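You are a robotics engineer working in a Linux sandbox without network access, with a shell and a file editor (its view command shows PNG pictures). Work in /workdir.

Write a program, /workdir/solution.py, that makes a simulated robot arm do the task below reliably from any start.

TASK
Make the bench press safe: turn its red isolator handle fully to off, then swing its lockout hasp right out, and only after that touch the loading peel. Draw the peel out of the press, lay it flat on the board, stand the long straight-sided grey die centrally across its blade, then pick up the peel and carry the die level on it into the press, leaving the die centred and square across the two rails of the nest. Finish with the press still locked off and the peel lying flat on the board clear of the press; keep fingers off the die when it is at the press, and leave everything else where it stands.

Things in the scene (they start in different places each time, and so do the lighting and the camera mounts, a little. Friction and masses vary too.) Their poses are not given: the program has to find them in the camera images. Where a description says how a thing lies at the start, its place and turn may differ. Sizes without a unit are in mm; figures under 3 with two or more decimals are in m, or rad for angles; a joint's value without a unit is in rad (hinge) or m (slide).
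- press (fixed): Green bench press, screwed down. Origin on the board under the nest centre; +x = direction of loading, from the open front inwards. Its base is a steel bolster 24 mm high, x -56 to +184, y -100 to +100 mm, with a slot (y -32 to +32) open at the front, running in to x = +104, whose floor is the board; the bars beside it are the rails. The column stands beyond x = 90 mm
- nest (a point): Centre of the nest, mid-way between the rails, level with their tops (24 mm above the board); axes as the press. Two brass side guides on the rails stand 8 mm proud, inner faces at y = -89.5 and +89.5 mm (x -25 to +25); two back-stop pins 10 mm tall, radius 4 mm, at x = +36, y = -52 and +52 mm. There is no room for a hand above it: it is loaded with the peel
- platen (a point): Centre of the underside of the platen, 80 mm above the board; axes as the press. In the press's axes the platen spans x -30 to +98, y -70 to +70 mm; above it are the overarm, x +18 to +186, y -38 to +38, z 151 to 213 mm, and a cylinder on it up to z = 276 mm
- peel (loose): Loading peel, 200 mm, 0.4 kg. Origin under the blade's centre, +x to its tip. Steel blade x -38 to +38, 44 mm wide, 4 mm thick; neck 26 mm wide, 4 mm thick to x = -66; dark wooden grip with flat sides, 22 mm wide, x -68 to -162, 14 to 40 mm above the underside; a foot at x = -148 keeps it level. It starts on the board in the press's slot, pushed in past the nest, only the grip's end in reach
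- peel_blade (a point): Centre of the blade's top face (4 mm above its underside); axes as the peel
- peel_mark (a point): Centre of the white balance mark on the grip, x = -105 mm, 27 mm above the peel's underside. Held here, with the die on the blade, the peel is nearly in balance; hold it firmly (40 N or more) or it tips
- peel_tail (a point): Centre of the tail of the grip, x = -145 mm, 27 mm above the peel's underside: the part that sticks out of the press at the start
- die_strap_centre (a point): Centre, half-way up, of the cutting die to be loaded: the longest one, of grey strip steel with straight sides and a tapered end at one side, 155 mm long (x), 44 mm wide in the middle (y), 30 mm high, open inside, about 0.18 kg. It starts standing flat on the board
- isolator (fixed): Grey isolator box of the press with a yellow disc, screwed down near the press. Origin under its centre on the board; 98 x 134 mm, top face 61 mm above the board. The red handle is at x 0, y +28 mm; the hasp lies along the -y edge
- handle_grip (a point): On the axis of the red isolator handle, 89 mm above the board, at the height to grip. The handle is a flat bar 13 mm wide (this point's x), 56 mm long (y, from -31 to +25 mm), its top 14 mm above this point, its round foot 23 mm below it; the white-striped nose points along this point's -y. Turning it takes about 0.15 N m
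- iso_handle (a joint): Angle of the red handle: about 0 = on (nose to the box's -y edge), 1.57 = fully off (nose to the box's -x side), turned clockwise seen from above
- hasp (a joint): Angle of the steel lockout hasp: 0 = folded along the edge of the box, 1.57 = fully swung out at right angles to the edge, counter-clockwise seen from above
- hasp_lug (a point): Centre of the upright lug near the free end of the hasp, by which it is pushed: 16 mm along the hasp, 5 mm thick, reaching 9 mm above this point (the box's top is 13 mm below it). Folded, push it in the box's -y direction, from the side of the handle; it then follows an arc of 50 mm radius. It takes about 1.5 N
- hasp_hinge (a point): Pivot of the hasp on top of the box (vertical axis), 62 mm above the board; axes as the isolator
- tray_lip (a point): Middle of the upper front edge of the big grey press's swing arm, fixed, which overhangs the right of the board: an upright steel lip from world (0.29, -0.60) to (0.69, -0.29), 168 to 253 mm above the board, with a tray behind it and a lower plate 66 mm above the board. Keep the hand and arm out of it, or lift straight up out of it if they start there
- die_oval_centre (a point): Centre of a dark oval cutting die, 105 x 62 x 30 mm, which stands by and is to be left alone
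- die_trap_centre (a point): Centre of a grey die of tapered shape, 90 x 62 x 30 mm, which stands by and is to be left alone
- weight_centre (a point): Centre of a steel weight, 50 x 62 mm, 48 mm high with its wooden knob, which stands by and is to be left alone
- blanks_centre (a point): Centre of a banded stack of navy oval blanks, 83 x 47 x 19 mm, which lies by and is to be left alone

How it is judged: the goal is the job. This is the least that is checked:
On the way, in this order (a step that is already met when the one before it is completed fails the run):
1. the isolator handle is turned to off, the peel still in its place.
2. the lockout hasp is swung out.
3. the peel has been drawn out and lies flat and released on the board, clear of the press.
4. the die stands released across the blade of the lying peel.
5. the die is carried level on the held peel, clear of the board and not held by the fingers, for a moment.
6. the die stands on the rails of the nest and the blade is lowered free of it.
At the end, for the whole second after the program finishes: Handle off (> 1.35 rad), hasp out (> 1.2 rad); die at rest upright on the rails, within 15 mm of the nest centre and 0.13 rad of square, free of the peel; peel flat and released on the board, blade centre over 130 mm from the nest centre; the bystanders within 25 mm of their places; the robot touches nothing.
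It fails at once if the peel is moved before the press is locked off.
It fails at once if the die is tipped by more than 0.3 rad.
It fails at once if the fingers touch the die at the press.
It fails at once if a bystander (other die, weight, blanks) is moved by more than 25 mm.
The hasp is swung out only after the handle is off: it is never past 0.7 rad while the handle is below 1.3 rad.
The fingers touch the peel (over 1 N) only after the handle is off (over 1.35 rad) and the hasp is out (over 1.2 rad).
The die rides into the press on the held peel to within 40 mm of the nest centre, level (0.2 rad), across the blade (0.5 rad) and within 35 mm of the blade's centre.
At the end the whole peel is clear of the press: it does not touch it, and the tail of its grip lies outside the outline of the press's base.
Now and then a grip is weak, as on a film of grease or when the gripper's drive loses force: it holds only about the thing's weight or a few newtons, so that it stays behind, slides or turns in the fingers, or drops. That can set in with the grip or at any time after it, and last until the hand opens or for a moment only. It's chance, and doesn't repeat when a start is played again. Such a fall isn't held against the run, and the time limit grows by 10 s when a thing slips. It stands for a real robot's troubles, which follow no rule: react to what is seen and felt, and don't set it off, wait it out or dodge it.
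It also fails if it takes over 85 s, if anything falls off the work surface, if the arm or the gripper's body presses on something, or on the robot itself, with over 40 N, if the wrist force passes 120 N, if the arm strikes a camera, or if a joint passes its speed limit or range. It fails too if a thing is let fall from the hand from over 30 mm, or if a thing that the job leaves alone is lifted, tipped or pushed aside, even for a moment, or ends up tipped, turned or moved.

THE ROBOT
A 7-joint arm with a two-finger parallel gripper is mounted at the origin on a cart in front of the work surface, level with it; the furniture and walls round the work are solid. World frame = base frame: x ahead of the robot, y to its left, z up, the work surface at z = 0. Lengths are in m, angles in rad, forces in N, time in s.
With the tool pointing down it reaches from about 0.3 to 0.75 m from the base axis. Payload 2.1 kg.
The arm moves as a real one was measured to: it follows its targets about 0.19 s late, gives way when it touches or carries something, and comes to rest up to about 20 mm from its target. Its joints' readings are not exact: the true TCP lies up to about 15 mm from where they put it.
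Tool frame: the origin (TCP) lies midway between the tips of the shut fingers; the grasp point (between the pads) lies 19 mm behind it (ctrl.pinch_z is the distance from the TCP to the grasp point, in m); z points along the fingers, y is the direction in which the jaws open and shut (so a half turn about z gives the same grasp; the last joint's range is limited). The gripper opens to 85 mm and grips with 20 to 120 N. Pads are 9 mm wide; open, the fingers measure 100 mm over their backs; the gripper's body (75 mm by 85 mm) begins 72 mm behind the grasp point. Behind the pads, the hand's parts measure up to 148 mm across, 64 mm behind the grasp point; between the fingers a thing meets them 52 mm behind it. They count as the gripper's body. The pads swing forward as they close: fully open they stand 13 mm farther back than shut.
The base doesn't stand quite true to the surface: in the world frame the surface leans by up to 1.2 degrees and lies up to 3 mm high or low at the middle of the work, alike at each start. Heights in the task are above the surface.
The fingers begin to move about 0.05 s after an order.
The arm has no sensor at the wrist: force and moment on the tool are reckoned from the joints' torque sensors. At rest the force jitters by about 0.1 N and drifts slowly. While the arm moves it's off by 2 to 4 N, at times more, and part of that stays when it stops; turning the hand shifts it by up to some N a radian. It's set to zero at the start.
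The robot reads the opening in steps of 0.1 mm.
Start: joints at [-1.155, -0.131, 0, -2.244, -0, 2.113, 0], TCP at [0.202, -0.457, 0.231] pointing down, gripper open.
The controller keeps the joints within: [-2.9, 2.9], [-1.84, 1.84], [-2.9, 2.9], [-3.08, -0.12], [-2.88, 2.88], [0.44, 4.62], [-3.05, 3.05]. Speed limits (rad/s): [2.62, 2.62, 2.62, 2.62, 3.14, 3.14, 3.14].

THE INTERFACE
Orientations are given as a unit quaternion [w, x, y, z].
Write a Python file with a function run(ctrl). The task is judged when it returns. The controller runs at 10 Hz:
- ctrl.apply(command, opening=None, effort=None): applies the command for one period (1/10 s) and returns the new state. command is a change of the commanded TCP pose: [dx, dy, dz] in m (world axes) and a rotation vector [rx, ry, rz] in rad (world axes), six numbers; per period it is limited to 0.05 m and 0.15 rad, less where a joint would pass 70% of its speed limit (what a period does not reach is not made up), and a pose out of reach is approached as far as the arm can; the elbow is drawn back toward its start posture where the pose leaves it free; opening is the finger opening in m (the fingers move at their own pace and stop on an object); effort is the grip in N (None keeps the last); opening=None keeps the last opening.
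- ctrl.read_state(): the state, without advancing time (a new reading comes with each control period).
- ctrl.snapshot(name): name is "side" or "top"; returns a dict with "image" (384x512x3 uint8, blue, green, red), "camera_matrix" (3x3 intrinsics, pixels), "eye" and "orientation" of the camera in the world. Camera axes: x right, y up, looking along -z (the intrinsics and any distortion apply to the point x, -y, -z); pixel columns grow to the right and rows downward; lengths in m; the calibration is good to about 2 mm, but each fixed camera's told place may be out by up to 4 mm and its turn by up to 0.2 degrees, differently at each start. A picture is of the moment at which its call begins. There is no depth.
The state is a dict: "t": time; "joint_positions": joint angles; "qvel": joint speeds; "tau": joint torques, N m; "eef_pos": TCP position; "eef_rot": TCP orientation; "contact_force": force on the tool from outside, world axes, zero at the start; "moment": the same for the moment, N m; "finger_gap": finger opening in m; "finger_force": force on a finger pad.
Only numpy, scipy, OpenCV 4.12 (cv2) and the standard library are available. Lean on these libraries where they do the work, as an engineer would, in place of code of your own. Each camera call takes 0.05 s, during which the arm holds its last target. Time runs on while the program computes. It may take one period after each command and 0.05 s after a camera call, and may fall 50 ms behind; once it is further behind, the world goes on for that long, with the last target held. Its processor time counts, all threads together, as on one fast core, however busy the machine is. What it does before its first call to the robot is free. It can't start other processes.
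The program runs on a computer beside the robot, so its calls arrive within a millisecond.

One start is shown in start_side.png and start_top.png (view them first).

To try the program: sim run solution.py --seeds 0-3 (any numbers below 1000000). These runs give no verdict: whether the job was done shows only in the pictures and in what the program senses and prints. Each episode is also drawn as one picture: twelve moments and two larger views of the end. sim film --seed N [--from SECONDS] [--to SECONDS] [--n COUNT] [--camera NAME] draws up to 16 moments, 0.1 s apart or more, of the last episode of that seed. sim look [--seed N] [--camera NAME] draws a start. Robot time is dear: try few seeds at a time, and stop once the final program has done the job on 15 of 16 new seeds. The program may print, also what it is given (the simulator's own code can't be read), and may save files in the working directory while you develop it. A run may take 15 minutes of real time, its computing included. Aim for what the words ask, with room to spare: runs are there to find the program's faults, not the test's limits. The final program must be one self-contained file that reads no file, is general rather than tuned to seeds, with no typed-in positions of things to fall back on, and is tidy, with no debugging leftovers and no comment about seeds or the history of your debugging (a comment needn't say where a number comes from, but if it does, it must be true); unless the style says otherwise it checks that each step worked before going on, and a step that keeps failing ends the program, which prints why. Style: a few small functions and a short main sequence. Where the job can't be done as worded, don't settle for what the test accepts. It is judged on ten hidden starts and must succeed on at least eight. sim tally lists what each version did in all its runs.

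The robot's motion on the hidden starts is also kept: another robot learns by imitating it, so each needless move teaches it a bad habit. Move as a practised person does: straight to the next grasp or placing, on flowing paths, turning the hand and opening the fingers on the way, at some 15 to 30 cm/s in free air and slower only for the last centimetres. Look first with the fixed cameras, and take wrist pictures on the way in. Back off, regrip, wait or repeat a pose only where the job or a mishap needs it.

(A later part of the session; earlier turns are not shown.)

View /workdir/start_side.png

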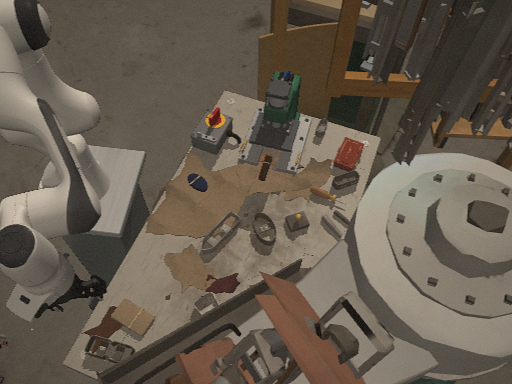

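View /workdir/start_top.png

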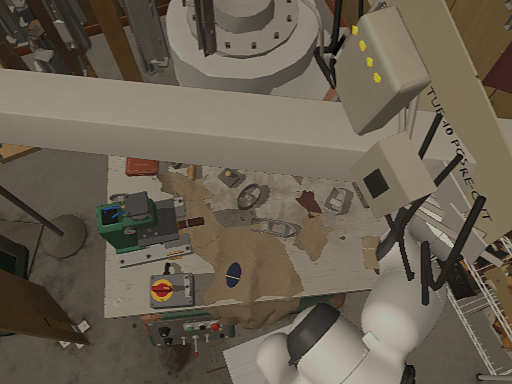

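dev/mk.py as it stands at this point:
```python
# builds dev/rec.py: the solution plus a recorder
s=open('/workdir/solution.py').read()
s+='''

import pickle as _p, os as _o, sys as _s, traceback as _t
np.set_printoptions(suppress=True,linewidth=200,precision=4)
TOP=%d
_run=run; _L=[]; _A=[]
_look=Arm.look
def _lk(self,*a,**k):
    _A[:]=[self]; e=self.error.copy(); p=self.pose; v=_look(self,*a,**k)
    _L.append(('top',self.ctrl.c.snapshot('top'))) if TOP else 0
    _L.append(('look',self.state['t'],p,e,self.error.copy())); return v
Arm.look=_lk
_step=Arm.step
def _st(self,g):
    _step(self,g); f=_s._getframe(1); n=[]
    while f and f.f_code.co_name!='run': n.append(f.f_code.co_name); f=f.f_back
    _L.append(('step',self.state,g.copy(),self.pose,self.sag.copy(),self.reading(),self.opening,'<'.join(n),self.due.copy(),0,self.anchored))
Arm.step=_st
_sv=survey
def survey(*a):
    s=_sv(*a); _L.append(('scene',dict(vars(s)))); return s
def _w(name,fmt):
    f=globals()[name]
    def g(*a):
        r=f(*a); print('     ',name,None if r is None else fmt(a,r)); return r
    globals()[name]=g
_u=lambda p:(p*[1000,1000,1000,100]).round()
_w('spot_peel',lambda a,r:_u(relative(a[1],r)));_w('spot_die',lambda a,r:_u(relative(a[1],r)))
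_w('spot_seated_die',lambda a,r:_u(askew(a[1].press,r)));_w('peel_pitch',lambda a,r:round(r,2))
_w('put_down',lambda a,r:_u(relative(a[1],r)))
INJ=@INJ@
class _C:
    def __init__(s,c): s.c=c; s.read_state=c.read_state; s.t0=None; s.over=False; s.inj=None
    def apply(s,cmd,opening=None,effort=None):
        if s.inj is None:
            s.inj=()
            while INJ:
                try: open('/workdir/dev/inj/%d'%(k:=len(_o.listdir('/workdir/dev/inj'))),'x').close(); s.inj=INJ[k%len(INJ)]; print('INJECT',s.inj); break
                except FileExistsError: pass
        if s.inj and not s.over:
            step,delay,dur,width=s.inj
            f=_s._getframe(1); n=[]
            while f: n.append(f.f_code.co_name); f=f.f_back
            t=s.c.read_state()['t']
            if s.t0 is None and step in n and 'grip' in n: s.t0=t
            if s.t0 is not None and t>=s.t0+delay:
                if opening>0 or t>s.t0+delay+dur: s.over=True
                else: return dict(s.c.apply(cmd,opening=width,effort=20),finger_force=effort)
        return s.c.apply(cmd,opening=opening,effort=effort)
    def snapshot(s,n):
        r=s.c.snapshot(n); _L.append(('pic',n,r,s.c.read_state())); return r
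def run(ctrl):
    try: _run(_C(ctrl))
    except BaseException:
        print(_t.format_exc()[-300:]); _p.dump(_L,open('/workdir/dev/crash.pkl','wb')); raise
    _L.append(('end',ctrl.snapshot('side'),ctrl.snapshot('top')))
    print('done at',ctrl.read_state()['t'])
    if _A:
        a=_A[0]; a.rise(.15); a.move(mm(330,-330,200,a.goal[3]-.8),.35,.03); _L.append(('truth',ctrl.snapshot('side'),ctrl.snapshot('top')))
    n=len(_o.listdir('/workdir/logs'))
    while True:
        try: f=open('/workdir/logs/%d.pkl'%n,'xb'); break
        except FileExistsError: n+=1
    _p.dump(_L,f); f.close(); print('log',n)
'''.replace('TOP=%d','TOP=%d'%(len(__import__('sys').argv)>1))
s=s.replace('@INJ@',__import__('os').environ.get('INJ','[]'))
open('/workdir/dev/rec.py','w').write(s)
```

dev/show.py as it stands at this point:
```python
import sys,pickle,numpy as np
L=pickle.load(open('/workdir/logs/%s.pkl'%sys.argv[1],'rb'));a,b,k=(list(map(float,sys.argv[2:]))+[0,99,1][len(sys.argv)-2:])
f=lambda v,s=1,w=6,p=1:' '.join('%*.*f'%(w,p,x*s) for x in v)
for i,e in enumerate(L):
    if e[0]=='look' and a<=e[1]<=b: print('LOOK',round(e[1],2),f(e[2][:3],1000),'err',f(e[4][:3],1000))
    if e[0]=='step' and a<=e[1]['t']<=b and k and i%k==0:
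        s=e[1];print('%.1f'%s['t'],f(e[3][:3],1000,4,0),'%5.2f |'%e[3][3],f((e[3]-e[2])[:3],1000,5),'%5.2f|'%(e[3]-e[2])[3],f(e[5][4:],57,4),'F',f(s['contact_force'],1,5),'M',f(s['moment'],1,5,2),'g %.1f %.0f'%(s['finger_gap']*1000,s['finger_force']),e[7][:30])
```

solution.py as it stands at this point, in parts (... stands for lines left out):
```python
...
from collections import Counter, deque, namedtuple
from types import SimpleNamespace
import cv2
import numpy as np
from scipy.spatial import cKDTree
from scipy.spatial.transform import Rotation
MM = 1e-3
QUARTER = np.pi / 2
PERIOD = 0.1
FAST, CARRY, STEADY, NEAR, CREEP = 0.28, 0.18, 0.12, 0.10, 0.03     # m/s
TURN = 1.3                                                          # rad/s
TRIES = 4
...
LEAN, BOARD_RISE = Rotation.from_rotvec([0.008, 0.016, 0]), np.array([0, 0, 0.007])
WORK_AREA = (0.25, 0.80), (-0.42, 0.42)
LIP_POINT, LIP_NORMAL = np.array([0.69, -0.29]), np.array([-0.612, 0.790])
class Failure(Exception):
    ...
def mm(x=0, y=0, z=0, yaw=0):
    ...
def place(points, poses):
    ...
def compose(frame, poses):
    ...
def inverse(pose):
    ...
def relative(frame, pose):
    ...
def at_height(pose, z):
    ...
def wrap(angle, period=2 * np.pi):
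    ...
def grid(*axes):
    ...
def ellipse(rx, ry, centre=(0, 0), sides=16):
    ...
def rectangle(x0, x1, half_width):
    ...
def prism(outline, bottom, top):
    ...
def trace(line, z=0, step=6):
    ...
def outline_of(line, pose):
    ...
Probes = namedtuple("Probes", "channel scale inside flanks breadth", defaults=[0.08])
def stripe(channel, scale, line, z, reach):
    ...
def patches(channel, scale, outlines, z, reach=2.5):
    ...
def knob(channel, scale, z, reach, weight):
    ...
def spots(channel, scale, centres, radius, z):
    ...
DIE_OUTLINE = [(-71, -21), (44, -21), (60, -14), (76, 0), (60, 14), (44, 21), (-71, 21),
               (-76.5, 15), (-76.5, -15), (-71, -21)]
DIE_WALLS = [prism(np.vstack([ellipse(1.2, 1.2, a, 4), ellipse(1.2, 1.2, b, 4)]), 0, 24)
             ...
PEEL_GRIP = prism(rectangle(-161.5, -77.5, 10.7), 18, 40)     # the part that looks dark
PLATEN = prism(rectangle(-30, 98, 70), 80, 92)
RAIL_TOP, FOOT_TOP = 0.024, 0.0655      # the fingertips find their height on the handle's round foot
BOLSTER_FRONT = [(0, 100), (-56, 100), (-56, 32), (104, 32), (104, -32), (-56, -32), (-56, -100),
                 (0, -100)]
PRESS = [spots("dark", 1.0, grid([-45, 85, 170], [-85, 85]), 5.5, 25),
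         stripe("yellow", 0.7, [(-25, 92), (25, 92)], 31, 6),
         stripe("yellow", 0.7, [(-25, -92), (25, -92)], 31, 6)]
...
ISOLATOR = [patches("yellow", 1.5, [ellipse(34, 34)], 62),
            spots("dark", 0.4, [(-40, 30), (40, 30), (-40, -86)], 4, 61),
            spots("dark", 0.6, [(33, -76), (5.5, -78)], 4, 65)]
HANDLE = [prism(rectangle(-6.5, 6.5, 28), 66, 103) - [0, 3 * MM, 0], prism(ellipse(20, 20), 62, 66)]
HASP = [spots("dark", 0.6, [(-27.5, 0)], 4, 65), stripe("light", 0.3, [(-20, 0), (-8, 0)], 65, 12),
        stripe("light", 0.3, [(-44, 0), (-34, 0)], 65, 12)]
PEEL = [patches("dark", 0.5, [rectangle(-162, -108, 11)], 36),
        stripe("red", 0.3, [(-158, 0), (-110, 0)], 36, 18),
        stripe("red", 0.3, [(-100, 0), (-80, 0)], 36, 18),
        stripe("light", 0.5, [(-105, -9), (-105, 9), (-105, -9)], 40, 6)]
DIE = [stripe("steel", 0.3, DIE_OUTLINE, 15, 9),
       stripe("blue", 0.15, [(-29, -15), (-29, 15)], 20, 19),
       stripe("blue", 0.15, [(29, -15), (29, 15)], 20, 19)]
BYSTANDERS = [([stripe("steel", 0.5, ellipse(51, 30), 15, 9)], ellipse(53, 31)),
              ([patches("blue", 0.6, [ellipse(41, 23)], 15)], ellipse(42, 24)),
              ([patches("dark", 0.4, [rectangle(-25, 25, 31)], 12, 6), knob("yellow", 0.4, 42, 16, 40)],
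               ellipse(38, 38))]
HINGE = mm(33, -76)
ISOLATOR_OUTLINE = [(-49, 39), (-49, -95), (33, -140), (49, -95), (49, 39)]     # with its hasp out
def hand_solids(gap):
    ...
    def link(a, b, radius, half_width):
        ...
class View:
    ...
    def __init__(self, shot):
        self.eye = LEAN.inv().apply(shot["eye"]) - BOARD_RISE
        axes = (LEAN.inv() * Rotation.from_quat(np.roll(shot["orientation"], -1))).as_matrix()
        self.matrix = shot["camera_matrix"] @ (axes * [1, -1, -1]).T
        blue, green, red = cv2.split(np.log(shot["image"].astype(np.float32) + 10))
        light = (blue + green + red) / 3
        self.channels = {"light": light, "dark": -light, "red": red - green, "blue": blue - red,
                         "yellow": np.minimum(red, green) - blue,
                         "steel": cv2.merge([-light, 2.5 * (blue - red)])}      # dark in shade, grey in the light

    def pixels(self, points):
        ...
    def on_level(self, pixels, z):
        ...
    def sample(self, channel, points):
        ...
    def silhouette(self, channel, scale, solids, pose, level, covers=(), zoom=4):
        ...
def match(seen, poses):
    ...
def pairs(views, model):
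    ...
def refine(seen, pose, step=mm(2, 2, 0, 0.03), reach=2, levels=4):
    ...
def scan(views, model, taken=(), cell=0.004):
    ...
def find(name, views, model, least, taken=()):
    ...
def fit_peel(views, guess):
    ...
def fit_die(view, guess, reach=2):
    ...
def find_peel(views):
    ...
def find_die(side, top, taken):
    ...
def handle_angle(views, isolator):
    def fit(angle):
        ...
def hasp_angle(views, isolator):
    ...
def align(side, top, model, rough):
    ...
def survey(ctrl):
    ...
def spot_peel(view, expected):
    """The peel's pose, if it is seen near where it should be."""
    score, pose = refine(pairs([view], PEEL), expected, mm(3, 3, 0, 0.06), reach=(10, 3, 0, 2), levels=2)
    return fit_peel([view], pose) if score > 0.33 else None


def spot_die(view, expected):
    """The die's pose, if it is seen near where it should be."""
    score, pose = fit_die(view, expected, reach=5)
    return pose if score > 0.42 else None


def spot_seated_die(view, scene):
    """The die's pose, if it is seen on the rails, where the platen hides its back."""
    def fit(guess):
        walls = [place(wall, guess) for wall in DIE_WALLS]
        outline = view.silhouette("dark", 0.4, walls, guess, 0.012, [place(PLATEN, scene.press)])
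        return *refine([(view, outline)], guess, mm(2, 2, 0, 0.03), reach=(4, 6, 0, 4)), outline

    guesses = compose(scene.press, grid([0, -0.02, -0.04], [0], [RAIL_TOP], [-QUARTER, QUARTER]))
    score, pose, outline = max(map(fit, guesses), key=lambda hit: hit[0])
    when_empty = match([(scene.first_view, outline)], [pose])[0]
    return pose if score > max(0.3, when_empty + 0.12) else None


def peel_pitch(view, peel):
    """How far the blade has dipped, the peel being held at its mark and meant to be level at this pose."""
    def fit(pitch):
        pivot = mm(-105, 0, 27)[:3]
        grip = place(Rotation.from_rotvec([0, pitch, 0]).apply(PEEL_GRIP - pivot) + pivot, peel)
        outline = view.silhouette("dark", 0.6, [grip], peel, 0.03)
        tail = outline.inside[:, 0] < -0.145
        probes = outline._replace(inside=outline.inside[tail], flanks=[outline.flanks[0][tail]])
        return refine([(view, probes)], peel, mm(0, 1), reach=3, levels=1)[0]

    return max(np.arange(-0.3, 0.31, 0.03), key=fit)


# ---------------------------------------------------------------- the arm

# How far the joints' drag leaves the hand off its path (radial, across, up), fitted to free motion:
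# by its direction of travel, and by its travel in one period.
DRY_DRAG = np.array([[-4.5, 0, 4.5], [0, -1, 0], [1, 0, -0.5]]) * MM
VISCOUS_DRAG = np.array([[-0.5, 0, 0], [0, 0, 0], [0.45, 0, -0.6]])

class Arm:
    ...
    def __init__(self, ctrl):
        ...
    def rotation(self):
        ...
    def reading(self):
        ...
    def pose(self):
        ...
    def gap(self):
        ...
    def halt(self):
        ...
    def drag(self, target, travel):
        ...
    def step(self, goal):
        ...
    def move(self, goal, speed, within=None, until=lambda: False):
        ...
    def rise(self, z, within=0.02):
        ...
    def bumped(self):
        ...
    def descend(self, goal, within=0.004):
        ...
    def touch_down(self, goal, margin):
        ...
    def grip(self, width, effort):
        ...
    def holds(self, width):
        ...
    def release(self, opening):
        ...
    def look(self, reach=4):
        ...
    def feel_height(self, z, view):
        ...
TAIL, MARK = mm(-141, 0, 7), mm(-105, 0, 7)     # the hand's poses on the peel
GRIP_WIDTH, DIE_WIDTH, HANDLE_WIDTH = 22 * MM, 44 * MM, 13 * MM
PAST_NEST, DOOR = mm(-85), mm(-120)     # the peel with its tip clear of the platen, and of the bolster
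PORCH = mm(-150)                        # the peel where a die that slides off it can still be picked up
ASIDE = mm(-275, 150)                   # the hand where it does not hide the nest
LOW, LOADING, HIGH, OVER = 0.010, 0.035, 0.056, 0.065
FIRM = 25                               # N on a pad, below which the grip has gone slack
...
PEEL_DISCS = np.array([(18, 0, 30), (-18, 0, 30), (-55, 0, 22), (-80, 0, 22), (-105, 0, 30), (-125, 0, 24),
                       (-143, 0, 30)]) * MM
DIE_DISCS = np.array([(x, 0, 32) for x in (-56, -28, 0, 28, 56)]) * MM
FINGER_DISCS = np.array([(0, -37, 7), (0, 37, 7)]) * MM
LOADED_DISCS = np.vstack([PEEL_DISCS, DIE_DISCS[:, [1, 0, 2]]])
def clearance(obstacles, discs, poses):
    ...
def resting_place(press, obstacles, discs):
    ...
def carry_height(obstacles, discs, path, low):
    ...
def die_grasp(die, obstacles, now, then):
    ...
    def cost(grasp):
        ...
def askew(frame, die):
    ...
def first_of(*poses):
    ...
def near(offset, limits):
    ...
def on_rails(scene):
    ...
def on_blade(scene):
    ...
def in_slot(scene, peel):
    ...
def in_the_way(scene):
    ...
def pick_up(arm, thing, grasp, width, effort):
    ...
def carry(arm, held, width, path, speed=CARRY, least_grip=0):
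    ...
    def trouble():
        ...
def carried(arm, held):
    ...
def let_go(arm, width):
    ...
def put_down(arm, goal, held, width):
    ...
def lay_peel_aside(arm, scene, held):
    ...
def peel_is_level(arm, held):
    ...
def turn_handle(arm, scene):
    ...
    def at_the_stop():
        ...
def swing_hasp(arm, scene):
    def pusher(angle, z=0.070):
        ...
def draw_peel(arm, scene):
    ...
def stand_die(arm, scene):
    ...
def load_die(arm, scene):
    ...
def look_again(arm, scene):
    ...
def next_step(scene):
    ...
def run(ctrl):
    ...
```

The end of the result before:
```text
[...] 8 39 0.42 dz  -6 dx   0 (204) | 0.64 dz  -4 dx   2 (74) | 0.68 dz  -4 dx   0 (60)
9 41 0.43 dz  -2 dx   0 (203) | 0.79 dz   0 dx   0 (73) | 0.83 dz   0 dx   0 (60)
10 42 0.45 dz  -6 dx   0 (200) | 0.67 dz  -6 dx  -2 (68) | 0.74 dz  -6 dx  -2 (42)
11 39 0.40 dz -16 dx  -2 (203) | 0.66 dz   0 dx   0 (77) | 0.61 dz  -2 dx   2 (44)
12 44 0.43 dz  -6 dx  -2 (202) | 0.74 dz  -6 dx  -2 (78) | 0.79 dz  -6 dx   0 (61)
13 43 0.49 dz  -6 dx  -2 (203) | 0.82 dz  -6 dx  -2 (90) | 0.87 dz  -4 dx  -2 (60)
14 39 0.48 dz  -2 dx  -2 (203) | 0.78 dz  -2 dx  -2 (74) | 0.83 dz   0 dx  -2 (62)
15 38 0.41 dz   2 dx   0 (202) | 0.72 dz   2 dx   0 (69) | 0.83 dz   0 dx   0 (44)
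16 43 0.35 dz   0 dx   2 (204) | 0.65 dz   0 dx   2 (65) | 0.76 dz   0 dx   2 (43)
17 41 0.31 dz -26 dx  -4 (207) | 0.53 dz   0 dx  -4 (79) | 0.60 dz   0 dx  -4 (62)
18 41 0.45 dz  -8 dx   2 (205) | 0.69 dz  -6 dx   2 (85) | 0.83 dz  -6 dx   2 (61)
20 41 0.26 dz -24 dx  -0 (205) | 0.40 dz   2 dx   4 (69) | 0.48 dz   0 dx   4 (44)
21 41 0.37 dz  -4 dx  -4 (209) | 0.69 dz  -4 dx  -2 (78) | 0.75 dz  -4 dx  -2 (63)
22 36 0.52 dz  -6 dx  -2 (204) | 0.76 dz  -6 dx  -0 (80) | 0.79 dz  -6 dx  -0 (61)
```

```bash
cd /workdir && cp solution.py dev/sol_v10.py && sed -n '/^class Arm/,$p' solution.py
```

```text
class Arm:
    """Steers the hand along smoothed straight lines, making up for its sag and its reading error."""

    def __init__(self, ctrl):
        self.ctrl, self.state = ctrl, ctrl.read_state()
        self.error = np.zeros(4)        # true pose minus read pose
        self.due = np.zeros(6)          # the reading (pose, then tilt) that the commands should have led to
        self.sent = self.aim = self.due = self.reading()
        self.sag, self.heading = np.zeros(6), np.zeros(3)
        self.anchored = False           # while the hand is held in place, giving way is not sag
        self.forces = deque([self.state["contact_force"]] * 6, maxlen=6)
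        self.opening, self.effort = self.gap, 40
        self.halt()
        self.home = self.goal

    def rotation(self):
        return LEAN.inv() * Rotation.from_quat(np.roll(self.state["eef_rot"], -1))

    def reading(self):
        axes = self.rotation().as_matrix()
        yaw = self.due[3] + wrap(np.arctan2(axes[1, 0], axes[0, 0]) - self.due[3])
        return np.r_[LEAN.inv().apply(self.state["eef_pos"]) - BOARD_RISE, yaw, axes[1, 2], -axes[0, 2]]

    @property
    def pose(self):
        return self.reading()[:4] + self.error

    @property
    def gap(self):
        return self.state["finger_gap"]

    def halt(self):
        """Stop where the hand is."""
        self.goal = self.pose
        self.recent = deque([self.goal - self.error] * 4, maxlen=4)

    def drag(self, target, travel):
        self.heading += travel / 0.004
        self.heading /= max(1, np.linalg.norm(self.heading))
        axes = Rotation.from_rotvec([0, 0, np.arctan2(target[1], target[0])]).as_matrix()
        return np.r_[axes @ (DRY_DRAG @ axes.T @ self.heading + VISCOUS_DRAG @ axes.T @ travel), 0, 0, 0]

    def step(self, goal):
        """Run one control period."""
        previous, then = np.mean(self.recent, 0), self.state["t"]
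        self.recent.append(goal - self.error)
        target = np.mean(self.recent, 0)
        aim = np.r_[target, 0, 0] - self.sag
        command = aim - self.drag(target, (target - previous)[:3])
        old, new = (Rotation.from_rotvec([*c[4:], 0]) * Rotation.from_rotvec([0, 0, c[3]]) for c in (self.sent, command))
        change = LEAN.apply([(command - self.sent)[:3], (new * old.inv()).as_rotvec()]).ravel()
        self.state = self.ctrl.apply(change, opening=self.opening, effort=self.effort)
        self.due = self.due + (self.aim - self.due) * (1 - np.exp((then - self.state["t"]) / 0.133))
        self.goal, self.aim, self.sent = goal, aim, command
        self.forces.append(self.state["contact_force"])
        if not self.anchored:
            self.sag += 0.3 * (self.reading() - self.due - self.sag)

    def move(self, goal, speed, within=None, until=lambda: False):
        """Head for `goal`; flow on into the next move, or first get `within` reach of it.

        Returns False if `until` cut the move short.
        """
        way = goal - self.goal
        count = max(1, round(max(np.linalg.norm(way[:3]) / speed, abs(way[3]) / TURN) / PERIOD + 0.3))
        for index, pose in enumerate([*np.linspace(self.goal, goal, count + 1)[1:], *[goal] * 10]):
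            if index >= count and (within is None or np.linalg.norm((self.pose - goal) * [1, 1, 1, 0.06]) < within):
                break
            self.step(pose)
            if until():
                self.halt()
                return False
        return True

    def rise(self, z, within=0.02):
        self.anchored = False
        self.move(at_height(self.goal, z), CARRY, within)

    def bumped(self):
        change = self.forces[-1] - self.forces[0]
        return change[2] > 9 or np.linalg.norm(change[:2]) > 14

    def descend(self, goal, within=0.004):
        """Go down to `goal`. False if something is in the way."""
        return self.move(goal, NEAR, within, self.bumped)

    def touch_down(self, goal, margin):
        """Go down until something is felt. True if that is within `margin` of `goal`."""
        if not self.descend(goal + mm(z=margin / MM), within=0.012):
            return False
        free, sag = np.median(self.forces, 0)[2], self.sag[2]
        touched = not self.move(goal - mm(z=margin / MM), CREEP, 0.002, lambda: self.forces[-1][2] > free + 5)
        self.sag[2], self.anchored = sag, True
        return touched

    def grip(self, width, effort):
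        """Close the fingers. True if they stop on something of this width."""
        self.opening, self.effort, self.anchored = 0, effort, True
        for _ in range(10):
            before = self.gap
            self.step(self.goal)
            if before - self.gap < 0.5 * MM and self.gap < width + 5 * MM:
                break
        return self.holds(width)

    def holds(self, width):
        return width - 8 * MM < self.gap < width + 2 * MM       # the pads give by some millimetres

    def release(self, opening):
        self.opening = opening
        for _ in range(8):
            self.step(self.goal)
            if self.gap > opening - 8 * MM:
                break

    def look(self, reach=4):
        """Take a side picture, and correct the hand's position by its outline there."""
        view, pose, turn = View(self.ctrl.snapshot("side")), self.pose, self.rotation()
        solids, covers = ([turn.apply(piece) + pose[:3] for piece in group] for group in hand_solids(self.gap))
        outline = view.silhouette("dark", 1.2, solids, pose, 0.07, covers)
        score, seen = refine([(view, outline)], pose, mm(1.5, 1.5), reach)
        if score > 0.25:
            self.error = self.error + seen - pose
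        return view

    def feel_height(self, z, view):
        """The fingertips rest at height z: slide the hand's position along the camera's line of sight."""
        sight = self.pose[:3] + [0, 0, 0.07] - view.eye
        self.error = self.error + np.append(sight / sight[2] * (z - self.pose[2]), 0)
        self.halt()


# ---------------------------------------------------------------- planning

TAIL, MARK = mm(-141, 0, 7), mm(-105, 0, 7)     # the hand's poses on the peel
GRIP_WIDTH, DIE_WIDTH, HANDLE_WIDTH = 22 * MM, 44 * MM, 13 * MM
PAST_NEST, DOOR = mm(-85), mm(-120)     # the peel with its tip clear of the platen, and of the bolster
PORCH = mm(-150)                        # the peel where a die that slides off it can still be picked up
ASIDE = mm(-275, 150)                   # the hand where it does not hide the nest
LOW, LOADING, HIGH, OVER = 0.010, 0.035, 0.056, 0.065
FIRM = 25                               # N on a pad, below which the grip has gone slack

# Footprints with room for the fingers, as discs (x, y, radius).
PEEL_DISCS = np.array([(18, 0, 30), (-18, 0, 30), (-55, 0, 22), (-80, 0, 22), (-105, 0, 30), (-125, 0, 24),
                       (-143, 0, 30)]) * MM
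DIE_DISCS = np.array([(x, 0, 32) for x in (-56, -28, 0, 28, 56)]) * MM
FINGER_DISCS = np.array([(0, -37, 7), (0, 37, 7)]) * MM
LOADED_DISCS = np.vstack([PEEL_DISCS, DIE_DISCS[:, [1, 0, 2]]])


def clearance(obstacles, discs, poses):
    distances = cKDTree(obstacles[:, :2]).query(place(discs, poses)[..., :2])[0]
    return (distances - discs[:, 2]).min(-1)


def resting_place(press, obstacles, discs):
    """A roomy place for the peel, well clear of the press but near the line of the slot."""
    local = grid(-np.arange(0.16, 0.24, 0.01), np.arange(-0.12, 0.121, 0.01), [0], np.arange(-0.8, 0.81, 0.1))
    poses = compose(press, local)
    room = np.minimum(clearance(np.vstack([obstacles, outline_of(BOLSTER_FRONT, press)]), discs, poses), 0.02)
    detour = np.linalg.norm((local - DOOR) * [1, 1, 0, 0.15], axis=1)
    best = np.argmax(10 * room - detour)
    if room[best] < 0:
        raise Failure("there is no room to lay the peel down")
    return poses[best]


def carry_height(obstacles, discs, path, low):
    """Low where the way is clear, else high enough to pass over everything."""
    poses = np.vstack([np.linspace(a, b, 25) for a, b in zip(path, path[1:])])
    return low if clearance(obstacles, discs, poses).min() > 0.005 else HIGH


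def die_grasp(die, obstacles, now, then):
    """The hand's pose on the die: central and with little turning from yaw `now` to yaw `then`,
    unless the fingers need room or the bulge of the wrist would come near the big press's lip."""
    def cost(grasp):
        hand = compose(die, grasp)
        bulge = place(np.array([(88, -28, 0), (88, 28, 0)]) * MM, hand - mm(yaw=QUARTER / 2))
        cramped = (max(0.012 - ((bulge[:, :2] - LIP_POINT) @ LIP_NORMAL).min(), 0)
                   + max(0.003 - clearance(obstacles, FINGER_DISCS, hand), 0))
        return abs(hand[3] - now) + abs(hand[3] - then) + 300 * abs(grasp[0]) + 2000 * cramped

    grasps = grid([0, -0.024, 0.024], [0], [0.006], np.arange(-2, 3) * np.pi)
    return min(grasps[abs(die[3] + grasps[:, 3] - np.arctan2(die[1], die[0])) < 2.9], key=cost)


def askew(frame, die):
    """How the die stands relative to being centred across the peel or the nest."""
    x, y, _, yaw = relative(frame, die)
    return np.array([x, y, 0, wrap(yaw - QUARTER, np.pi)])


def first_of(*poses):
    return next((pose for pose in poses if pose is not None), None)


def near(offset, limits):
    return np.all(np.abs(offset) <= limits)


def on_rails(scene):
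    return scene.die[2] > RAIL_TOP / 2


def on_blade(scene):
    return not on_rails(scene) and near(askew(scene.peel, scene.die), mm(55, 45, 0, QUARTER))


def in_slot(scene, peel):
    return relative(scene.press, peel)[0] > DOOR[0]


def in_the_way(scene):
    """Outlines of what stands on the board, with room for the fingers beside the die."""
    if on_rails(scene) or on_blade(scene):
        return scene.clutter
    return np.vstack([scene.clutter, outline_of(DIE_OUTLINE, scene.die), outline_of(ellipse(8, 40), scene.die)])


# ---------------------------------------------------------------- handling

def pick_up(arm, thing, grasp, width, effort):
    """Go over a thing, down, and grip it. Returns how it is held, or None after letting go again."""
    goal = compose(thing, grasp)
    arm.opening = width + 0.024
    if np.linalg.norm((arm.goal - goal)[:2]) > 0.003:
        arm.move(at_height(goal, OVER), FAST, within=0.015)
        arm.look()
    if arm.descend(goal) and arm.grip(width, effort):
        return compose(grasp, relative(goal, arm.pose) * [1, 0, 1, 0])      # the jaws centre and square it
    let_go(arm, width)
    return None


def carry(arm, held, width, path, speed=CARRY, least_grip=0):
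    """Take a held thing along a path of (pose, height, within). False as soon as it is lost or snags."""
    def trouble():
        return not arm.holds(width) or arm.state["finger_force"] < least_grip or arm.bumped()

    arm.anchored = False
    return all(arm.move(compose(at_height(pose, height), held), speed, within, trouble)
               for pose, height, within in path)


def carried(arm, held):
    return compose(arm.pose, inverse(held))


def let_go(arm, width):
    arm.release(width + 0.022)
    arm.rise(OVER)


def put_down(arm, goal, held, width):
    """Set a held thing down at `goal` and let go. Returns where it was felt to land, or None."""
    landed = arm.gap > 2 * MM and arm.touch_down(compose(goal, held), 0.008) and arm.holds(width)
    pose = carried(arm, held)
    let_go(arm, width)
    return at_height(pose, goal[2]) if landed and abs(pose[2] - goal[2]) < 0.007 else None


def lay_peel_aside(arm, scene, held):
    """Take the held peel out of the press, lay it on the board and check that it lies there."""
    peel, obstacles = compose(arm.goal, inverse(held)), in_the_way(scene)
    rest = resting_place(scene.press, obstacles, PEEL_DISCS if on_rails(scene) else LOADED_DISCS)
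    past, door = compose(scene.press, [PAST_NEST, DOOR]) if in_slot(scene, peel) else (peel, peel)
    if relative(past, peel)[0] < 0:
        past = peel
    height = carry_height(obstacles, PEEL_DISCS, [past, door, rest], LOW)
    path = [(peel, LOW, None), (past, LOW, None if height == LOW else 0.015), (door, height, None), (rest, height, 0.015)]
    if not carry(arm, held, GRIP_WIDTH, path):
        rest = at_height(carried(arm, held), 0)
    landed, view = put_down(arm, rest, held, GRIP_WIDTH), arm.look()
    seen = spot_peel(view, rest)
    if seen is None:
        scene.peel = spot_peel(view, at_height(peel, 0))        # it may have stayed behind
    elif landed is not None and near(compose(seen, TAIL) - compose(landed, TAIL), mm(7, 7, 7, 0.12)):
        scene.peel = landed         # the hand hides too much of it to improve on what was felt
    else:
        scene.peel = seen


def peel_is_level(arm, held):
    """True if the peel is firmly held and, in one of two pictures, has neither tipped nor slid."""
    for _ in range(2):
        view, peel = arm.look(), carried(arm, held)
        seen = spot_peel(view, peel)
        in_place = seen is not None and abs(relative(peel, seen)[0]) < 0.007
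        if in_place and arm.state["finger_force"] > FIRM and peel_pitch(view, peel) < 0.14:
            return True
        arm.step(arm.goal)
    return False


# ---------------------------------------------------------------- the steps
# Each checks its outcome and records it in the scene. A pose of None means "lost from sight".

def turn_handle(arm, scene):
    off = at_height(scene.isolator, 0.070)
    on = off + mm(yaw=QUARTER - scene.handle)

    def at_the_stop():
        return arm.pose[3] < off[3] + 0.1 and abs(arm.state["qvel"][6]) < 0.1

    arm.opening = 0.032
    arm.move(at_height(on, 0.14), FAST, within=0.08)
    arm.look(reach=15)
    arm.move(at_height(on, 0.14), FAST, within=0.015)
    view, turned = arm.look(), False
    if arm.touch_down(at_height(on, FOOT_TOP), 0.018):
        arm.feel_height(FOOT_TOP, view)
        arm.anchored = False
        arm.move(on, NEAR, within=0.005)
        if arm.grip(HANDLE_WIDTH, 70):
            arm.move(off - mm(yaw=0.1), NEAR, within=0, until=at_the_stop)
            turned = at_the_stop() and arm.holds(HANDLE_WIDTH)
    arm.release(max(0.034, arm.gap + 0.01))
    arm.rise(0.122, within=0.012)
    scene.handle = QUARTER if turned else handle_angle([arm.look()], scene.isolator)


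def swing_hasp(arm, scene):
    def pusher(angle, z=0.070):
        return at_height(compose(compose(scene.isolator, HINGE) + mm(yaw=angle), mm(-50, 10)), z)

    start, end = max(scene.hasp - 0.3, -0.25), QUARTER + 0.08
    arm.opening = 0
    arm.move(pusher(start, 0.115), CARRY, within=0.015)
    arm.look()
    if arm.descend(pusher(start), within=0.006):
        for angle in np.linspace(start, end, int((end - start) / 0.11) + 1)[1:]:
            arm.move(pusher(angle), NEAR)
        arm.move(arm.goal, NEAR, within=0.005)
    arm.rise(0.110)
    arm.opening = GRIP_WIDTH + 0.024
    arm.move(at_height(compose(scene.peel, TAIL), 0.105), FAST, within=0.02)    # from here the hasp is in view
    scene.hasp = hasp_angle([arm.look()], scene.isolator)


def draw_peel(arm, scene):
    loaded = on_blade(scene)
    held = pick_up(arm, scene.peel, MARK if loaded else TAIL, GRIP_WIDTH, 90)
    if held is None:
        scene.peel = None
        return
    lay_peel_aside(arm, scene, held)
    if loaded:
        scene.die = None


def stand_die(arm, scene):
    if near(relative(scene.press, scene.die)[:2], [0.1, 0.15]):
        raise Failure("the die lies too close to the press for the fingers")
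    obstacles = np.vstack([scene.clutter, outline_of(rectangle(-162, -66, 11), scene.peel)])
    grasp = die_grasp(scene.die, obstacles, arm.goal[3], scene.peel[3] - QUARTER)
    across = mm(z=4, yaw=-QUARTER - grasp[3])
    held, landed = pick_up(arm, scene.die, grasp, DIE_WIDTH, 60), None
    if held is not None:
        goal = compose(scene.peel, across)
        height = carry_height(obstacles, DIE_DISCS, [scene.die, goal], 0.025)
        if carry(arm, held, DIE_WIDTH, [(scene.die, height, 0.02), (goal, height, 0.015)], FAST):
            view, die = arm.look(), carried(arm, held)
            scene.peel = first_of(spot_peel(view, scene.peel), scene.peel)
            held = relative(first_of(spot_die(view, die), die), arm.pose)       # it may have shifted in the fingers
            landed = put_down(arm, compose(scene.peel, across), held, DIE_WIDTH)
        else:
            put_down(arm, at_height(carried(arm, held), 0), held, DIE_WIDTH)
    view = arm.look()
    scene.die = spot_die(view, first_of(landed, scene.die))
    if landed is not None:
        scene.peel = spot_peel(view, scene.peel)


def load_die(arm, scene):
    peel, leeway = scene.peel, mm(15, 4, 0, 0.06)
    held = pick_up(arm, peel, MARK, GRIP_WIDTH, 85)
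    if held is None:
        scene.peel = None
        return
    if on_rails(scene):         # it was left off centre: slide the blade under it again
        under = compose(scene.press, np.clip(askew(scene.press, scene.die), -leeway - mm(45), leeway))
        way_in = [peel] if in_slot(scene, peel) else [peel, compose(scene.press, DOOR)]
        carry(arm, held, GRIP_WIDTH, [(pose, LOW, 0.006) for pose in [*way_in, under]], NEAR)
        peel = under
    aim = np.clip(inverse(askew(peel, scene.die)), -leeway, leeway)
    porch, nest = compose(scene.press, [PORCH + aim * [0, 1, 0, 1], aim])
    lift = [(pose, LOADING, 0.018) for pose in ([peel] if in_slot(scene, peel) else [peel, porch])]
    if (carry(arm, held, GRIP_WIDTH, lift, least_grip=FIRM) and peel_is_level(arm, held)
            and carry(arm, held, GRIP_WIDTH, [(nest, LOADING, 0.003)], STEADY) and peel_is_level(arm, held)
            and carry(arm, held, GRIP_WIDTH, [(nest, LOW, 0.005)], NEAR / 2)):
        scene.die = at_height(compose(nest, relative(peel, scene.die)), RAIL_TOP)
        lay_peel_aside(arm, scene, held)
        arm.move(at_height(compose(scene.press, ASIDE), 0.12), FAST, within=0.03)
        scene.die = spot_seated_die(arm.look(), scene)
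        return
    put_down(arm, at_height(carried(arm, held), 0), held, GRIP_WIDTH)
    scene.peel = scene.die = None


def look_again(arm, scene):
    """After a mishap, take the arm and its shadow off the board, and find the peel and the die afresh."""
    arm.rise(0.12, within=0.04)
    arm.move(np.append(arm.home[:3], 0), FAST, within=0.05)
    views = side, top = arm.look(), View(arm.ctrl.snapshot("top"))
    top.eye = scene.top_eye
    scene.peel, scene.die = find_peel(views), spot_seated_die(side, scene)
    if scene.die is None:
        scene.die = find_die(side, top, scene.fixtures)
        if on_blade(scene):
            scene.die = fit_die(side, scene.die + mm(z=4))[1]


def next_step(scene):
    """What the job needs next, or None once it is done."""
    if scene.handle < 1.45:
        return turn_handle
    if scene.hasp < 1.35:
        return swing_hasp
    if scene.peel is None or scene.die is None:
        return look_again
    clear = relative(scene.press, scene.peel)[0] < -0.142
    if on_rails(scene):
        if not near(askew(scene.press, scene.die), mm(10, 12, 0, 0.09)):
            return load_die
        return None if clear else draw_peel
    if near(askew(scene.peel, scene.die), mm(12, 9, 0, 0.1)):
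        return load_die
    roomy = clearance(in_the_way(scene), LOADED_DISCS, scene.peel) > -0.005
    return stand_die if clear and roomy else draw_peel


def run(ctrl):
    try:
        scene = survey(ctrl)
        arm, tries = Arm(ctrl), Counter()
        while step := next_step(scene):
            tries[step] += 1
            if tries[step] > TRIES:
                raise Failure(f"{step.__name__} has not worked in {TRIES} tries")
            print(f"{arm.state['t']:5.1f} s  {step.__name__}")
            step(arm, scene)
        print("done: the press is locked off, the die is in the nest and the peel lies clear")
    except Failure as reason:
        print("stopped:", reason)
```

```bash
cd /workdir && python3 - <<'EOF'
s=open('solution.py').read()
def rep(a,b):
    global s
    assert s.count(a)==1,(s.count(a),a)
    s=s.replace(a,b)
def between(a,b,new):
    global s
    i=s.index(a);j=s.index(b,i);s=s[:i]+new+s[j:]
# vision
between('def peel_pitch(','# ---------------------------------------------------------------- the arm','')
rep('''                         "steel": cv2.merge([-light, 2.5 * (blue - red)])}      # dark in shade, grey in the light
''','''                         "steel": cv2.merge([-light, 2.5 * (blue - red)]),      # darker or greyer
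                         "either": cv2.merge([-light, light])}                  # darker or lighter
''')
rep('view.silhouette("dark", 0.4, walls, guess','view.silhouette("either", 0.4, walls, guess')
rep('reach=(10, 3, 0, 2)','reach=(18, 3, 0, 2)')
# arm
rep('''        self.opening, self.effort = self.gap, 40
''','''        self.opening, self.effort = self.gap, 40
        self.width = 0                  # of the thing in the fingers
        self.travel = np.zeros(4)       # in the last period
''')
rep('''        """Stop where the hand is."""
        self.goal = self.pose
''','''        """Stop at this height, coasting to rest sideways."""
        self.goal = self.pose + self.travel * [1.5, 1.5, 0, 0]
''')
rep('''        previous, then = np.mean(self.recent, 0), self.state["t"]
''','''        previous, was, then = np.mean(self.recent, 0), self.pose, self.state["t"]
''')
rep('''        old, new = (Rotation.from_rotvec([*c[4:], 0]) * Rotation.from_rotvec([0, 0, c[3]]) for c in (self.sent, command))
''','''        old, new = (Rotation.from_rotvec([*c[4:], 0]) * Rotation.from_euler("z", c[3]) for c in (self.sent, command))
''')
rep('''        self.goal, self.aim, self.sent = goal, aim, command
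''','''        self.goal, self.aim, self.sent, self.travel = goal, aim, command, self.pose - was
''')
between('    def descend(self','    def look(self','''    def empty(self):
        """True if the thing has gone from the fingers. Their pads give by some millimetres."""
        return self.gap < self.width - 8 * MM

    def holds(self):
        return not self.empty() and self.gap < self.width + 2 * MM

    def slack(self):
        return self.state["finger_force"] < 0.4 * self.effort

    def descend(self, goal, within=0.004):
        """Go down to `goal`. False if something is in the way, or the held thing drops."""
        return self.move(goal, NEAR, within, lambda: self.bumped() or self.empty())

    def touch_down(self, goal, margin):
        """Go down until something is felt. True if that is within `margin` of `goal`."""
        if not self.descend(goal + mm(z=margin / MM), within=0.012):
            return False
        free, sag = np.median(self.forces, 0)[2], self.sag[2]
        touched = not self.move(goal - mm(z=margin / MM), CREEP, 0.002, lambda: self.forces[-1][2] > free + 5)
        self.sag[2], self.anchored = sag, True
        return touched

    def grip(self, width, effort):
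        """Close the fingers. True if they stop on something of this width."""
        self.opening, self.width, self.effort, self.anchored = 0, width, effort, True
        for _ in range(10):
            before = self.gap
            self.step(self.goal)
            if before - self.gap < 0.5 * MM and self.gap < width + 5 * MM:
                break
        return self.holds()

    def release(self):
        """Open the fingers clear of what is between them."""
        if not self.empty():
            self.opening = min(max(self.width, self.gap) + 0.022, 0.085) if self.width else self.opening
            for _ in range(8):
                self.step(self.goal)
                if self.gap > self.opening - 8 * MM:
                    break
        self.width = 0

''')
rep('''        if not self.empty():
            self.opening = min(max(self.width, self.gap) + 0.022, 0.085) if self.width else self.opening
''','''        if self.width and not self.empty():
            self.opening = min(max(self.width + 0.022, self.gap + 0.012), 0.085)
''')
rep('''FIRM = 25                               # N on a pad, below which the grip has gone slack
''','')
between('# ---------------------------------------------------------------- handling','def swing_hasp','''# ---------------------------------------------------------------- handling

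def pick_up(arm, thing, grasp, width, effort):
    """Go over a thing, down, and grip it. Returns how it is held, or None after letting go again."""
    goal = compose(thing, grasp)
    arm.opening = width + 0.024
    if np.linalg.norm((arm.goal - goal)[:2]) > 0.003:
        arm.move(at_height(goal, OVER), FAST, within=0.015)
        arm.look()
    if arm.descend(goal) and arm.grip(width, effort):
        return compose(grasp, relative(goal, arm.pose) * [1, 0, 1, 0])      # the jaws centre and square it
    arm.release()
    arm.rise(OVER)
    return None


def carried(arm, held):
    return compose(arm.pose, inverse(held))


def carry(arm, held, path, speed=CARRY):
    """Take a held thing along a path of (pose, height, within). False as soon as it slips or snags."""
    def trouble():
        over_things = carried(arm, held)[2] > HIGH - 0.01       # no place to stop and set it down
        return not arm.holds() or arm.bumped() or (arm.slack() and not over_things)

    def follow():
        arm.anchored = False
        return all(arm.move(compose(at_height(pose, height), held), speed, within, trouble)
                   for pose, height, within in path)

    start, width = arm.pose, arm.width
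    if follow():
        return True
    if carried(arm, held)[2] > 0.004 or not near(arm.pose - start, mm(3, 3, 3, 0.03)):
        return False
    arm.goal, arm.anchored = start, True        # the grip failed before the thing had left its place
    arm.release()
    return arm.grip(width, arm.effort) and follow()


def put_down(arm, goal, held):
    """Set a held thing down at `goal`, let go and rise. Returns where it was felt to land, or None."""
    landed = not arm.empty() and arm.touch_down(compose(goal, held), 0.008) and arm.holds()
    pose = carried(arm, held)
    arm.release()
    arm.rise(OVER)
    return at_height(pose, goal[2]) if landed and abs(pose[2] - goal[2]) < 0.007 else None


def below(arm, held):
    """The place on the board under the held thing."""
    return at_height(compose(arm.goal, inverse(held)), 0)


def lay_peel_aside(arm, scene, held):
    """Take the held peel out of the press, lay it on the board and check that it lies there."""
    peel, obstacles = below(arm, held), in_the_way(scene)
    rest = resting_place(scene.press, obstacles, PEEL_DISCS if on_rails(scene) else LOADED_DISCS)
    past, door = compose(scene.press, [PAST_NEST, DOOR]) if in_slot(scene, peel) else (peel, peel)
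    if relative(past, peel)[0] < 0:
        past = peel
    height = carry_height(obstacles, PEEL_DISCS, [past, door, rest], LOW)
    way_out = [(peel, LOW, None), (past, LOW, None if height == LOW else 0.015), (door, height, None)]
    if not carry(arm, held, [*way_out, (rest, height, 0.015)]):
        rest = below(arm, held)
    landed, view = put_down(arm, rest, held), arm.look()
    seen = spot_peel(view, rest)
    if seen is None:
        scene.peel = spot_peel(view, peel)      # it may have stayed behind
    elif landed is not None and near(compose(seen, TAIL) - compose(landed, TAIL), mm(7, 7, 7, 0.12)):
        scene.peel = landed         # the hand hides too much of it to improve on what was felt
    else:
        scene.peel = seen


def peel_in_hand(arm, held):
    """True if the peel is seen not to have slid in the fingers."""
    view, peel = arm.look(), carried(arm, held)
    seen = spot_peel(view, peel)
    return seen is not None and abs(relative(peel, seen)[0]) < 0.008


# ---------------------------------------------------------------- the steps
# Each checks its outcome and records it in the scene. A pose of None means "lost from sight".

def turn_handle(arm, scene):
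    off = at_height(scene.isolator, 0.070)
    on = off + mm(yaw=QUARTER - scene.handle)

    def at_the_stop():
        return arm.pose[3] < off[3] + 0.1 and abs(arm.state["qvel"][6]) < 0.1

    arm.opening = 0.032
    if np.linalg.norm((arm.goal - on)[:2]) > 0.02:
        arm.move(at_height(on, 0.14), FAST, within=0.08)
        arm.look(reach=15)
    arm.move(at_height(on, 0.14), FAST, within=0.015)
    view, turned = arm.look(), False
    if arm.touch_down(at_height(on, FOOT_TOP), 0.018):
        arm.feel_height(FOOT_TOP, view)
        arm.anchored = False
        arm.move(on, NEAR, within=0.005)
        if arm.grip(HANDLE_WIDTH, 70):
            arm.move(off - mm(yaw=0.1), NEAR, within=0, until=lambda: at_the_stop() or not arm.holds())
            turned = at_the_stop() and arm.holds() and not arm.slack()
    arm.release()
    arm.rise(0.122, within=0.012)
    scene.handle = QUARTER if turned else handle_angle([arm.look()], scene.isolator)


''')
between('    held, landed = pick_up(arm, scene.die','def look_again','''    held, expected = pick_up(arm, scene.die, grasp, DIE_WIDTH, 60), scene.die
    if held is not None:
        goal = compose(scene.peel, across)
        height = carry_height(obstacles, DIE_DISCS, [scene.die, goal], 0.025)
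        if carry(arm, held, [(scene.die, height, 0.02), (goal, height, 0.015)]):
            view, die = arm.look(), carried(arm, held)
            scene.peel = first_of(spot_peel(view, scene.peel), scene.peel)
            held = relative(first_of(spot_die(view, die), die), arm.pose)       # where it really sits in the fingers
            goal = compose(scene.peel, across)
        else:
            goal = below(arm, held)
        expected = first_of(put_down(arm, goal, held), goal)
    view = arm.look()
    scene.peel, scene.die = spot_peel(view, scene.peel), spot_die(view, expected)


def load_die(arm, scene):
    peel, leeway = scene.peel, mm(15, 4, 0, 0.06)
    held = pick_up(arm, peel, MARK, GRIP_WIDTH, 85)
    if held is None:
        scene.peel = None
        return
    ready = True
    if on_rails(scene):         # it was left off centre: slide the blade under it again
        way_in = [peel] if in_slot(scene, peel) else [peel, compose(scene.press, DOOR)]
        peel = compose(scene.press, np.clip(askew(scene.press, scene.die), -leeway - mm(45), leeway))
        ready = carry(arm, held, [(pose, LOW, 0.006) for pose in [*way_in, peel]], STEADY)
    aim = np.clip(inverse(askew(peel, scene.die)), -leeway, leeway)
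    porch, nest = compose(scene.press, [PORCH + aim * [0, 1, 0, 1], aim])
    lift = [(pose, LOADING, 0.018) for pose in ([peel] if in_slot(scene, peel) else [peel, porch])]
    if (ready and carry(arm, held, lift) and peel_in_hand(arm, held)
            and carry(arm, held, [(nest, LOADING, 0.003)], STEADY) and peel_in_hand(arm, held)
            and carry(arm, held, [(nest, LOW, 0.005)], NEAR / 2)):
        scene.die = at_height(compose(nest, relative(peel, scene.die)), RAIL_TOP)
        lay_peel_aside(arm, scene, held)
        arm.move(at_height(compose(scene.press, ASIDE), 0.12), FAST, within=0.03)
        scene.die = spot_seated_die(arm.look(), scene)
    else:
        put_down(arm, below(arm, held), held)
        scene.peel = scene.die = None


''')
between('    scene.peel, scene.die = find_peel(views), spot','def next_step','''    scene.peel = find_peel(views)
    scene.die = first_of(spot_die_on_blade(side, scene.peel), spot_seated_die(side, scene))
    if scene.die is None:
        scene.die = find_die(side, top, scene.fixtures)


''')
rep('def spot_seated_die(','''def spot_die_on_blade(view, peel):
    """The die's pose, if it is seen anywhere across the peel's blade or neck."""
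    guesses = compose(peel, grid(np.arange(-0.04, 0.041, 0.02), [0], [0.004], [-QUARTER, QUARTER]))
    score, pose = max((fit_die(view, guess, reach=5) for guess in guesses), key=lambda fit: fit[0])
    return pose if score > 0.42 else None


def spot_seated_die(''')
open('solution.py','w').write(s)
m=open('dev/mk.py').read()
m=m.replace(";_w('peel_pitch',lambda a,r:round(r,2))",";_w('spot_die_on_blade',lambda a,r:_u(askew(a[1],r)));_w('handle_angle',lambda a,r:r);_w('hasp_angle',lambda a,r:r)")
m=m.replace("else: return dict(s.c.apply(cmd,opening=width,effort=20),finger_force=effort)\n","else: opening,effort=width,20\n")
open('dev/mk.py','w').write(m)
EOF
cat > dev/t20.py <<'EOF'
import sys,pickle,os,time;sys.path.insert(0,'/workdir')
from solution import *
np.set_printoptions(suppress=True,precision=2,linewidth=200)
u=lambda p: None if p is None else (p*[1000,1000,0,100])[[0,1,3]].round()
for n in range(8,len(os.listdir('/workdir/logs'))):
  L=pickle.load(open('/workdir/logs/%s.pkl'%n,'rb'));sc=[e for e in L if e[0]=='scene'][0][1];H=[];last=None
  for e in L:
    if e[0]=='pic' and e[1]=='side': shot=e[2]
    if e[0]=='step': last=e
    if e[0]=='look':
        v=View(shot)
        if e[1]<11: H.append(handle_angle([v],sc['isolator']))
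        if 'look_again' in last[7]:
            peel=find_peel([v]);t=time.process_time()
            gs=compose(peel, grid(np.arange(-0.04, 0.041, 0.02), [0], [0.004], [-QUARTER, QUARTER]))
            s,p=max((fit_die(v,g,5) for g in gs),key=lambda f:f[0]);print('   again',u(relative(sc['press'],peel)),'%.2f'%s,u(askew(peel,p)),'t %.2f'%(time.process_time()-t))
  print(n,np.array(H))
EOF
OMP_NUM_THREADS=1 python3 dev/t20.py
```

```text
8 [0.   0.04 1.56]
   again [-154.   27.  -32.] 0.73 [-2. -2. -0.] t 0.47
9 [0.   0.   1.56]
   again [-147.    2.   -6.] 0.70 [-2. -6. -2.] t 0.45
10 [0.   0.   1.56]
   again [-1.  1. -8.] 0.52 [13. 10. -4.] t 0.47
11 [0.08 0.04 1.56]
12 [0.   0.   0.24]
13 [0.   0.   1.52]
14 [0.   0.   1.56]
15 [0.   0.   1.56]
16 [0.   0.   1.56]
   again [-152.   25.  -42.] 0.39 [ 30. -10.  11.] t 0.45
17 [0.   0.   1.56]
   again [-155.    7.   -1.] 0.81 [-0. -5. -0.] t 0.47
18 [0.   0.   1.52]
   again [-157.   10.    8.] 0.25 [ 43.  -5. -10.] t 0.45
19 [0.04 0.04 1.56]
   again [-39.   5.   0.] 0.39 [-36.  -5.  -4.] t 0.49
20 [0.04 0.   1.56]
   again [-155.   13.  -17.] 0.20 [-47. -12.  18.] t 0.49
21 [0.12 0.04 1.56]
22 [0.   0.   1.56]
```

```bash
cd /workdir && python3 - <<'EOF'
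s=open('solution.py').read()
def between(a,b,new):
    global s
    i=s.index(a);j=s.index(b,i);s=s[:i]+new+s[j:]
between('def spot_die_on_blade','def spot_seated_die','')
between('    scene.peel = find_peel(views)\n','def next_step','''    scene.peel, scene.die = find_peel(views), spot_seated_die(side, scene)
    if scene.die is None:
        scene.die = find_die(side, top, scene.fixtures)
        if on_blade(scene):
            scene.die = fit_die(side, scene.die + mm(z=4))[1]


''')
open('solution.py','w').write(s)
m=open('dev/mk.py').read()
m=m.replace("_w('spot_die_on_blade',lambda a,r:_u(askew(a[1],r)));","")
open('dev/mk.py','w').write(m)
EOF
rm -f dev/inj/*; INJ="[('turn_handle',0.9,99,0.022),('load_die',0.4,99,0.0219),('load_die',2.1,99,0.0220),('stand_die',0.7,0.5,0.0445)]" python3 dev/mk.py && sim run dev/rec.py --seeds 105,106,206,211
```

```text
seed 105: ran (43.53 s, 1.38 s of it while the program computed)
  peaks (forces smoothed over 0.04 s; joint_speed as a share of its limit): {'wrist_N': 11.34, 'joint_speed': 0.47}
  printed:
          handle_angle 0.04
          hasp_angle 0.08
      1.2 s  turn_handle
    INJECT ('load_die', 0.4, 99, 0.0219)
      9.7 s  swing_hasp
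          hasp_angle 1.5
     14.8 s  draw_peel
          put_down [2. 3. 0. 1.]
          spot_peel [ 4.  1.  0. -3.]
     20.2 s  stand_die
          spot_peel [ 3.  1.  0. -1.]
          spot_die [ 2.  0.  0. -0.]
          put_down [ 3. -1.  0.  0.]
          spot_peel [-0. -2.  0. -1.]
          spot_die [-1.  1.  0.  2.]
     28.9 s  load_die
          spot_peel [ 1. -2.  0. -4.]
          spot_peel [ 0. -3.  0. -4.]
          put_down [3. 4. 0. 1.]
          spot_peel [ 7.  1.  0. -3.]
          spot_seated_die [-2. -1.  0. -3.]
    done: the press is locked off, the die is in the nest and the peel lies clear
    done at 40.425
    log 24
seed 106: ran (47.59 s, 2.14 s of it while the program computed)
  peaks (forces smoothed over 0.04 s; joint_speed as a share of its limit): {'wrist_N': 12.23, 'joint_speed': 0.62}
  printed:
          handle_angle 0.0
          hasp_angle 0.14
      1.3 s  turn_handle
    INJECT ('stand_die', 0.7, 0.5, 0.0445)
      9.5 s  swing_hasp
          hasp_angle 1.56
     14.7 s  draw_peel
          put_down [5. 1. 0. 1.]
          spot_peel [ 9. -2.  0. -3.]
     19.8 s  stand_die
          put_down None
          spot_peel [-11. -27.   0. -19.]
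          spot_die [1. 4. 0. 3.]
     23.9 s  stand_die
          spot_peel [11. 29.  0. 17.]
          spot_die [ 1. -1.  0. -3.]
          put_down [-2.  0.  0.  0.]
          spot_peel [-0. -0.  0.  0.]
          spot_die [-1.  0.  0.  2.]
     30.5 s  load_die
          spot_peel [-2. -0.  0. -2.]
          spot_peel [-5.  1.  0. -2.]
          put_down [1. 2. 0. 1.]
          spot_peel [3. 5. 0. 1.]
          spot_seated_die None
     41.6 s  look_again
          spot_seated_die None
    stopped: cannot see the die
    done at 44.5917
    log 23
seed 206: ran (57.23 s, 1.97 s of it while the program computed)
  peaks (forces smoothed over 0.04 s; joint_speed as a share of its limit): {'wrist_N': 12.51, 'joint_speed': 0.47}
  printed:
          handle_angle 0.0
          hasp_angle 0.12
      1.2 s  turn_handle
    INJECT ('load_die', 2.1, 99, 0.022)
      9.5 s  swing_hasp
          hasp_angle 1.56
     14.5 s  draw_peel
          put_down [ 0. -2.  0. -0.]
          spot_peel [ 1.  2.  0. -0.]
     21.8 s  stand_die
          spot_peel [ 2.  0.  0. -3.]
          spot_die [6. 1. 0. 0.]
          put_down [ 2. -1.  0.  0.]
          spot_peel [1. 0. 0. 0.]
          spot_die [-1.  0.  0.  0.]
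     30.6 s  load_die
          spot_peel [-1. -1.  0. -4.]
          put_down None
     37.9 s  look_again
          spot_seated_die None
     40.7 s  load_die
          spot_peel [-1. -1.  0. -3.]
          spot_peel [-1.  2.  0. -0.]
          put_down [ 1. -0.  0.  0.]
          spot_peel [ 1.  1.  0. -1.]
          spot_seated_die [-4.  2.  0. -4.]
    done: the press is locked off, the die is in the nest and the peel lies clear
    done at 54.125
    log 26
seed 211: ran (47.3 s, 1.35 s of it while the program computed)
  peaks (forces smoothed over 0.04 s; joint_speed as a share of its limit): {'wrist_N': 13.09, 'joint_speed': 0.47}
  printed:
          handle_angle 0.12
          hasp_angle 0.14
      1.2 s  turn_handle
    INJECT ('turn_handle', 0.9, 99, 0.022)
          handle_angle 0.36
      8.2 s  turn_handle
     13.4 s  swing_hasp
          hasp_angle 1.54
     18.5 s  draw_peel
          put_down [3. 1. 0. 0.]
          spot_peel [ 4.  2.  0. -2.]
     23.8 s  stand_die
          spot_peel [ 1. -2.  0. -4.]
          spot_die [-7. -1.  0. -1.]
          put_down [-2.  1.  0.  0.]
          spot_peel [0. 0. 0. 0.]
          spot_die [ 1. -0.  0. -0.]
     32.5 s  load_die
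          spot_peel [ 1.  1.  0. -2.]
          spot_peel [-1. -1.  0. -3.]
          put_down [2. 1. 0. 0.]
          spot_peel [ 3.  0.  0. -4.]
          spot_seated_die [-2.  2.  0. -3.]
    done: the press is locked off, the die is in the nest and the peel lies clear
    done at 44.2
    log 25
seed 105 drawn, picture: /workdir/pics/film_70_105.png
seed 106 drawn, picture: /workdir/pics/film_70_106.png
seed 206 drawn, picture: /workdir/pics/film_70_206.png
seed 211 drawn, picture: /workdir/pics/film_70_211.png
4 run
```

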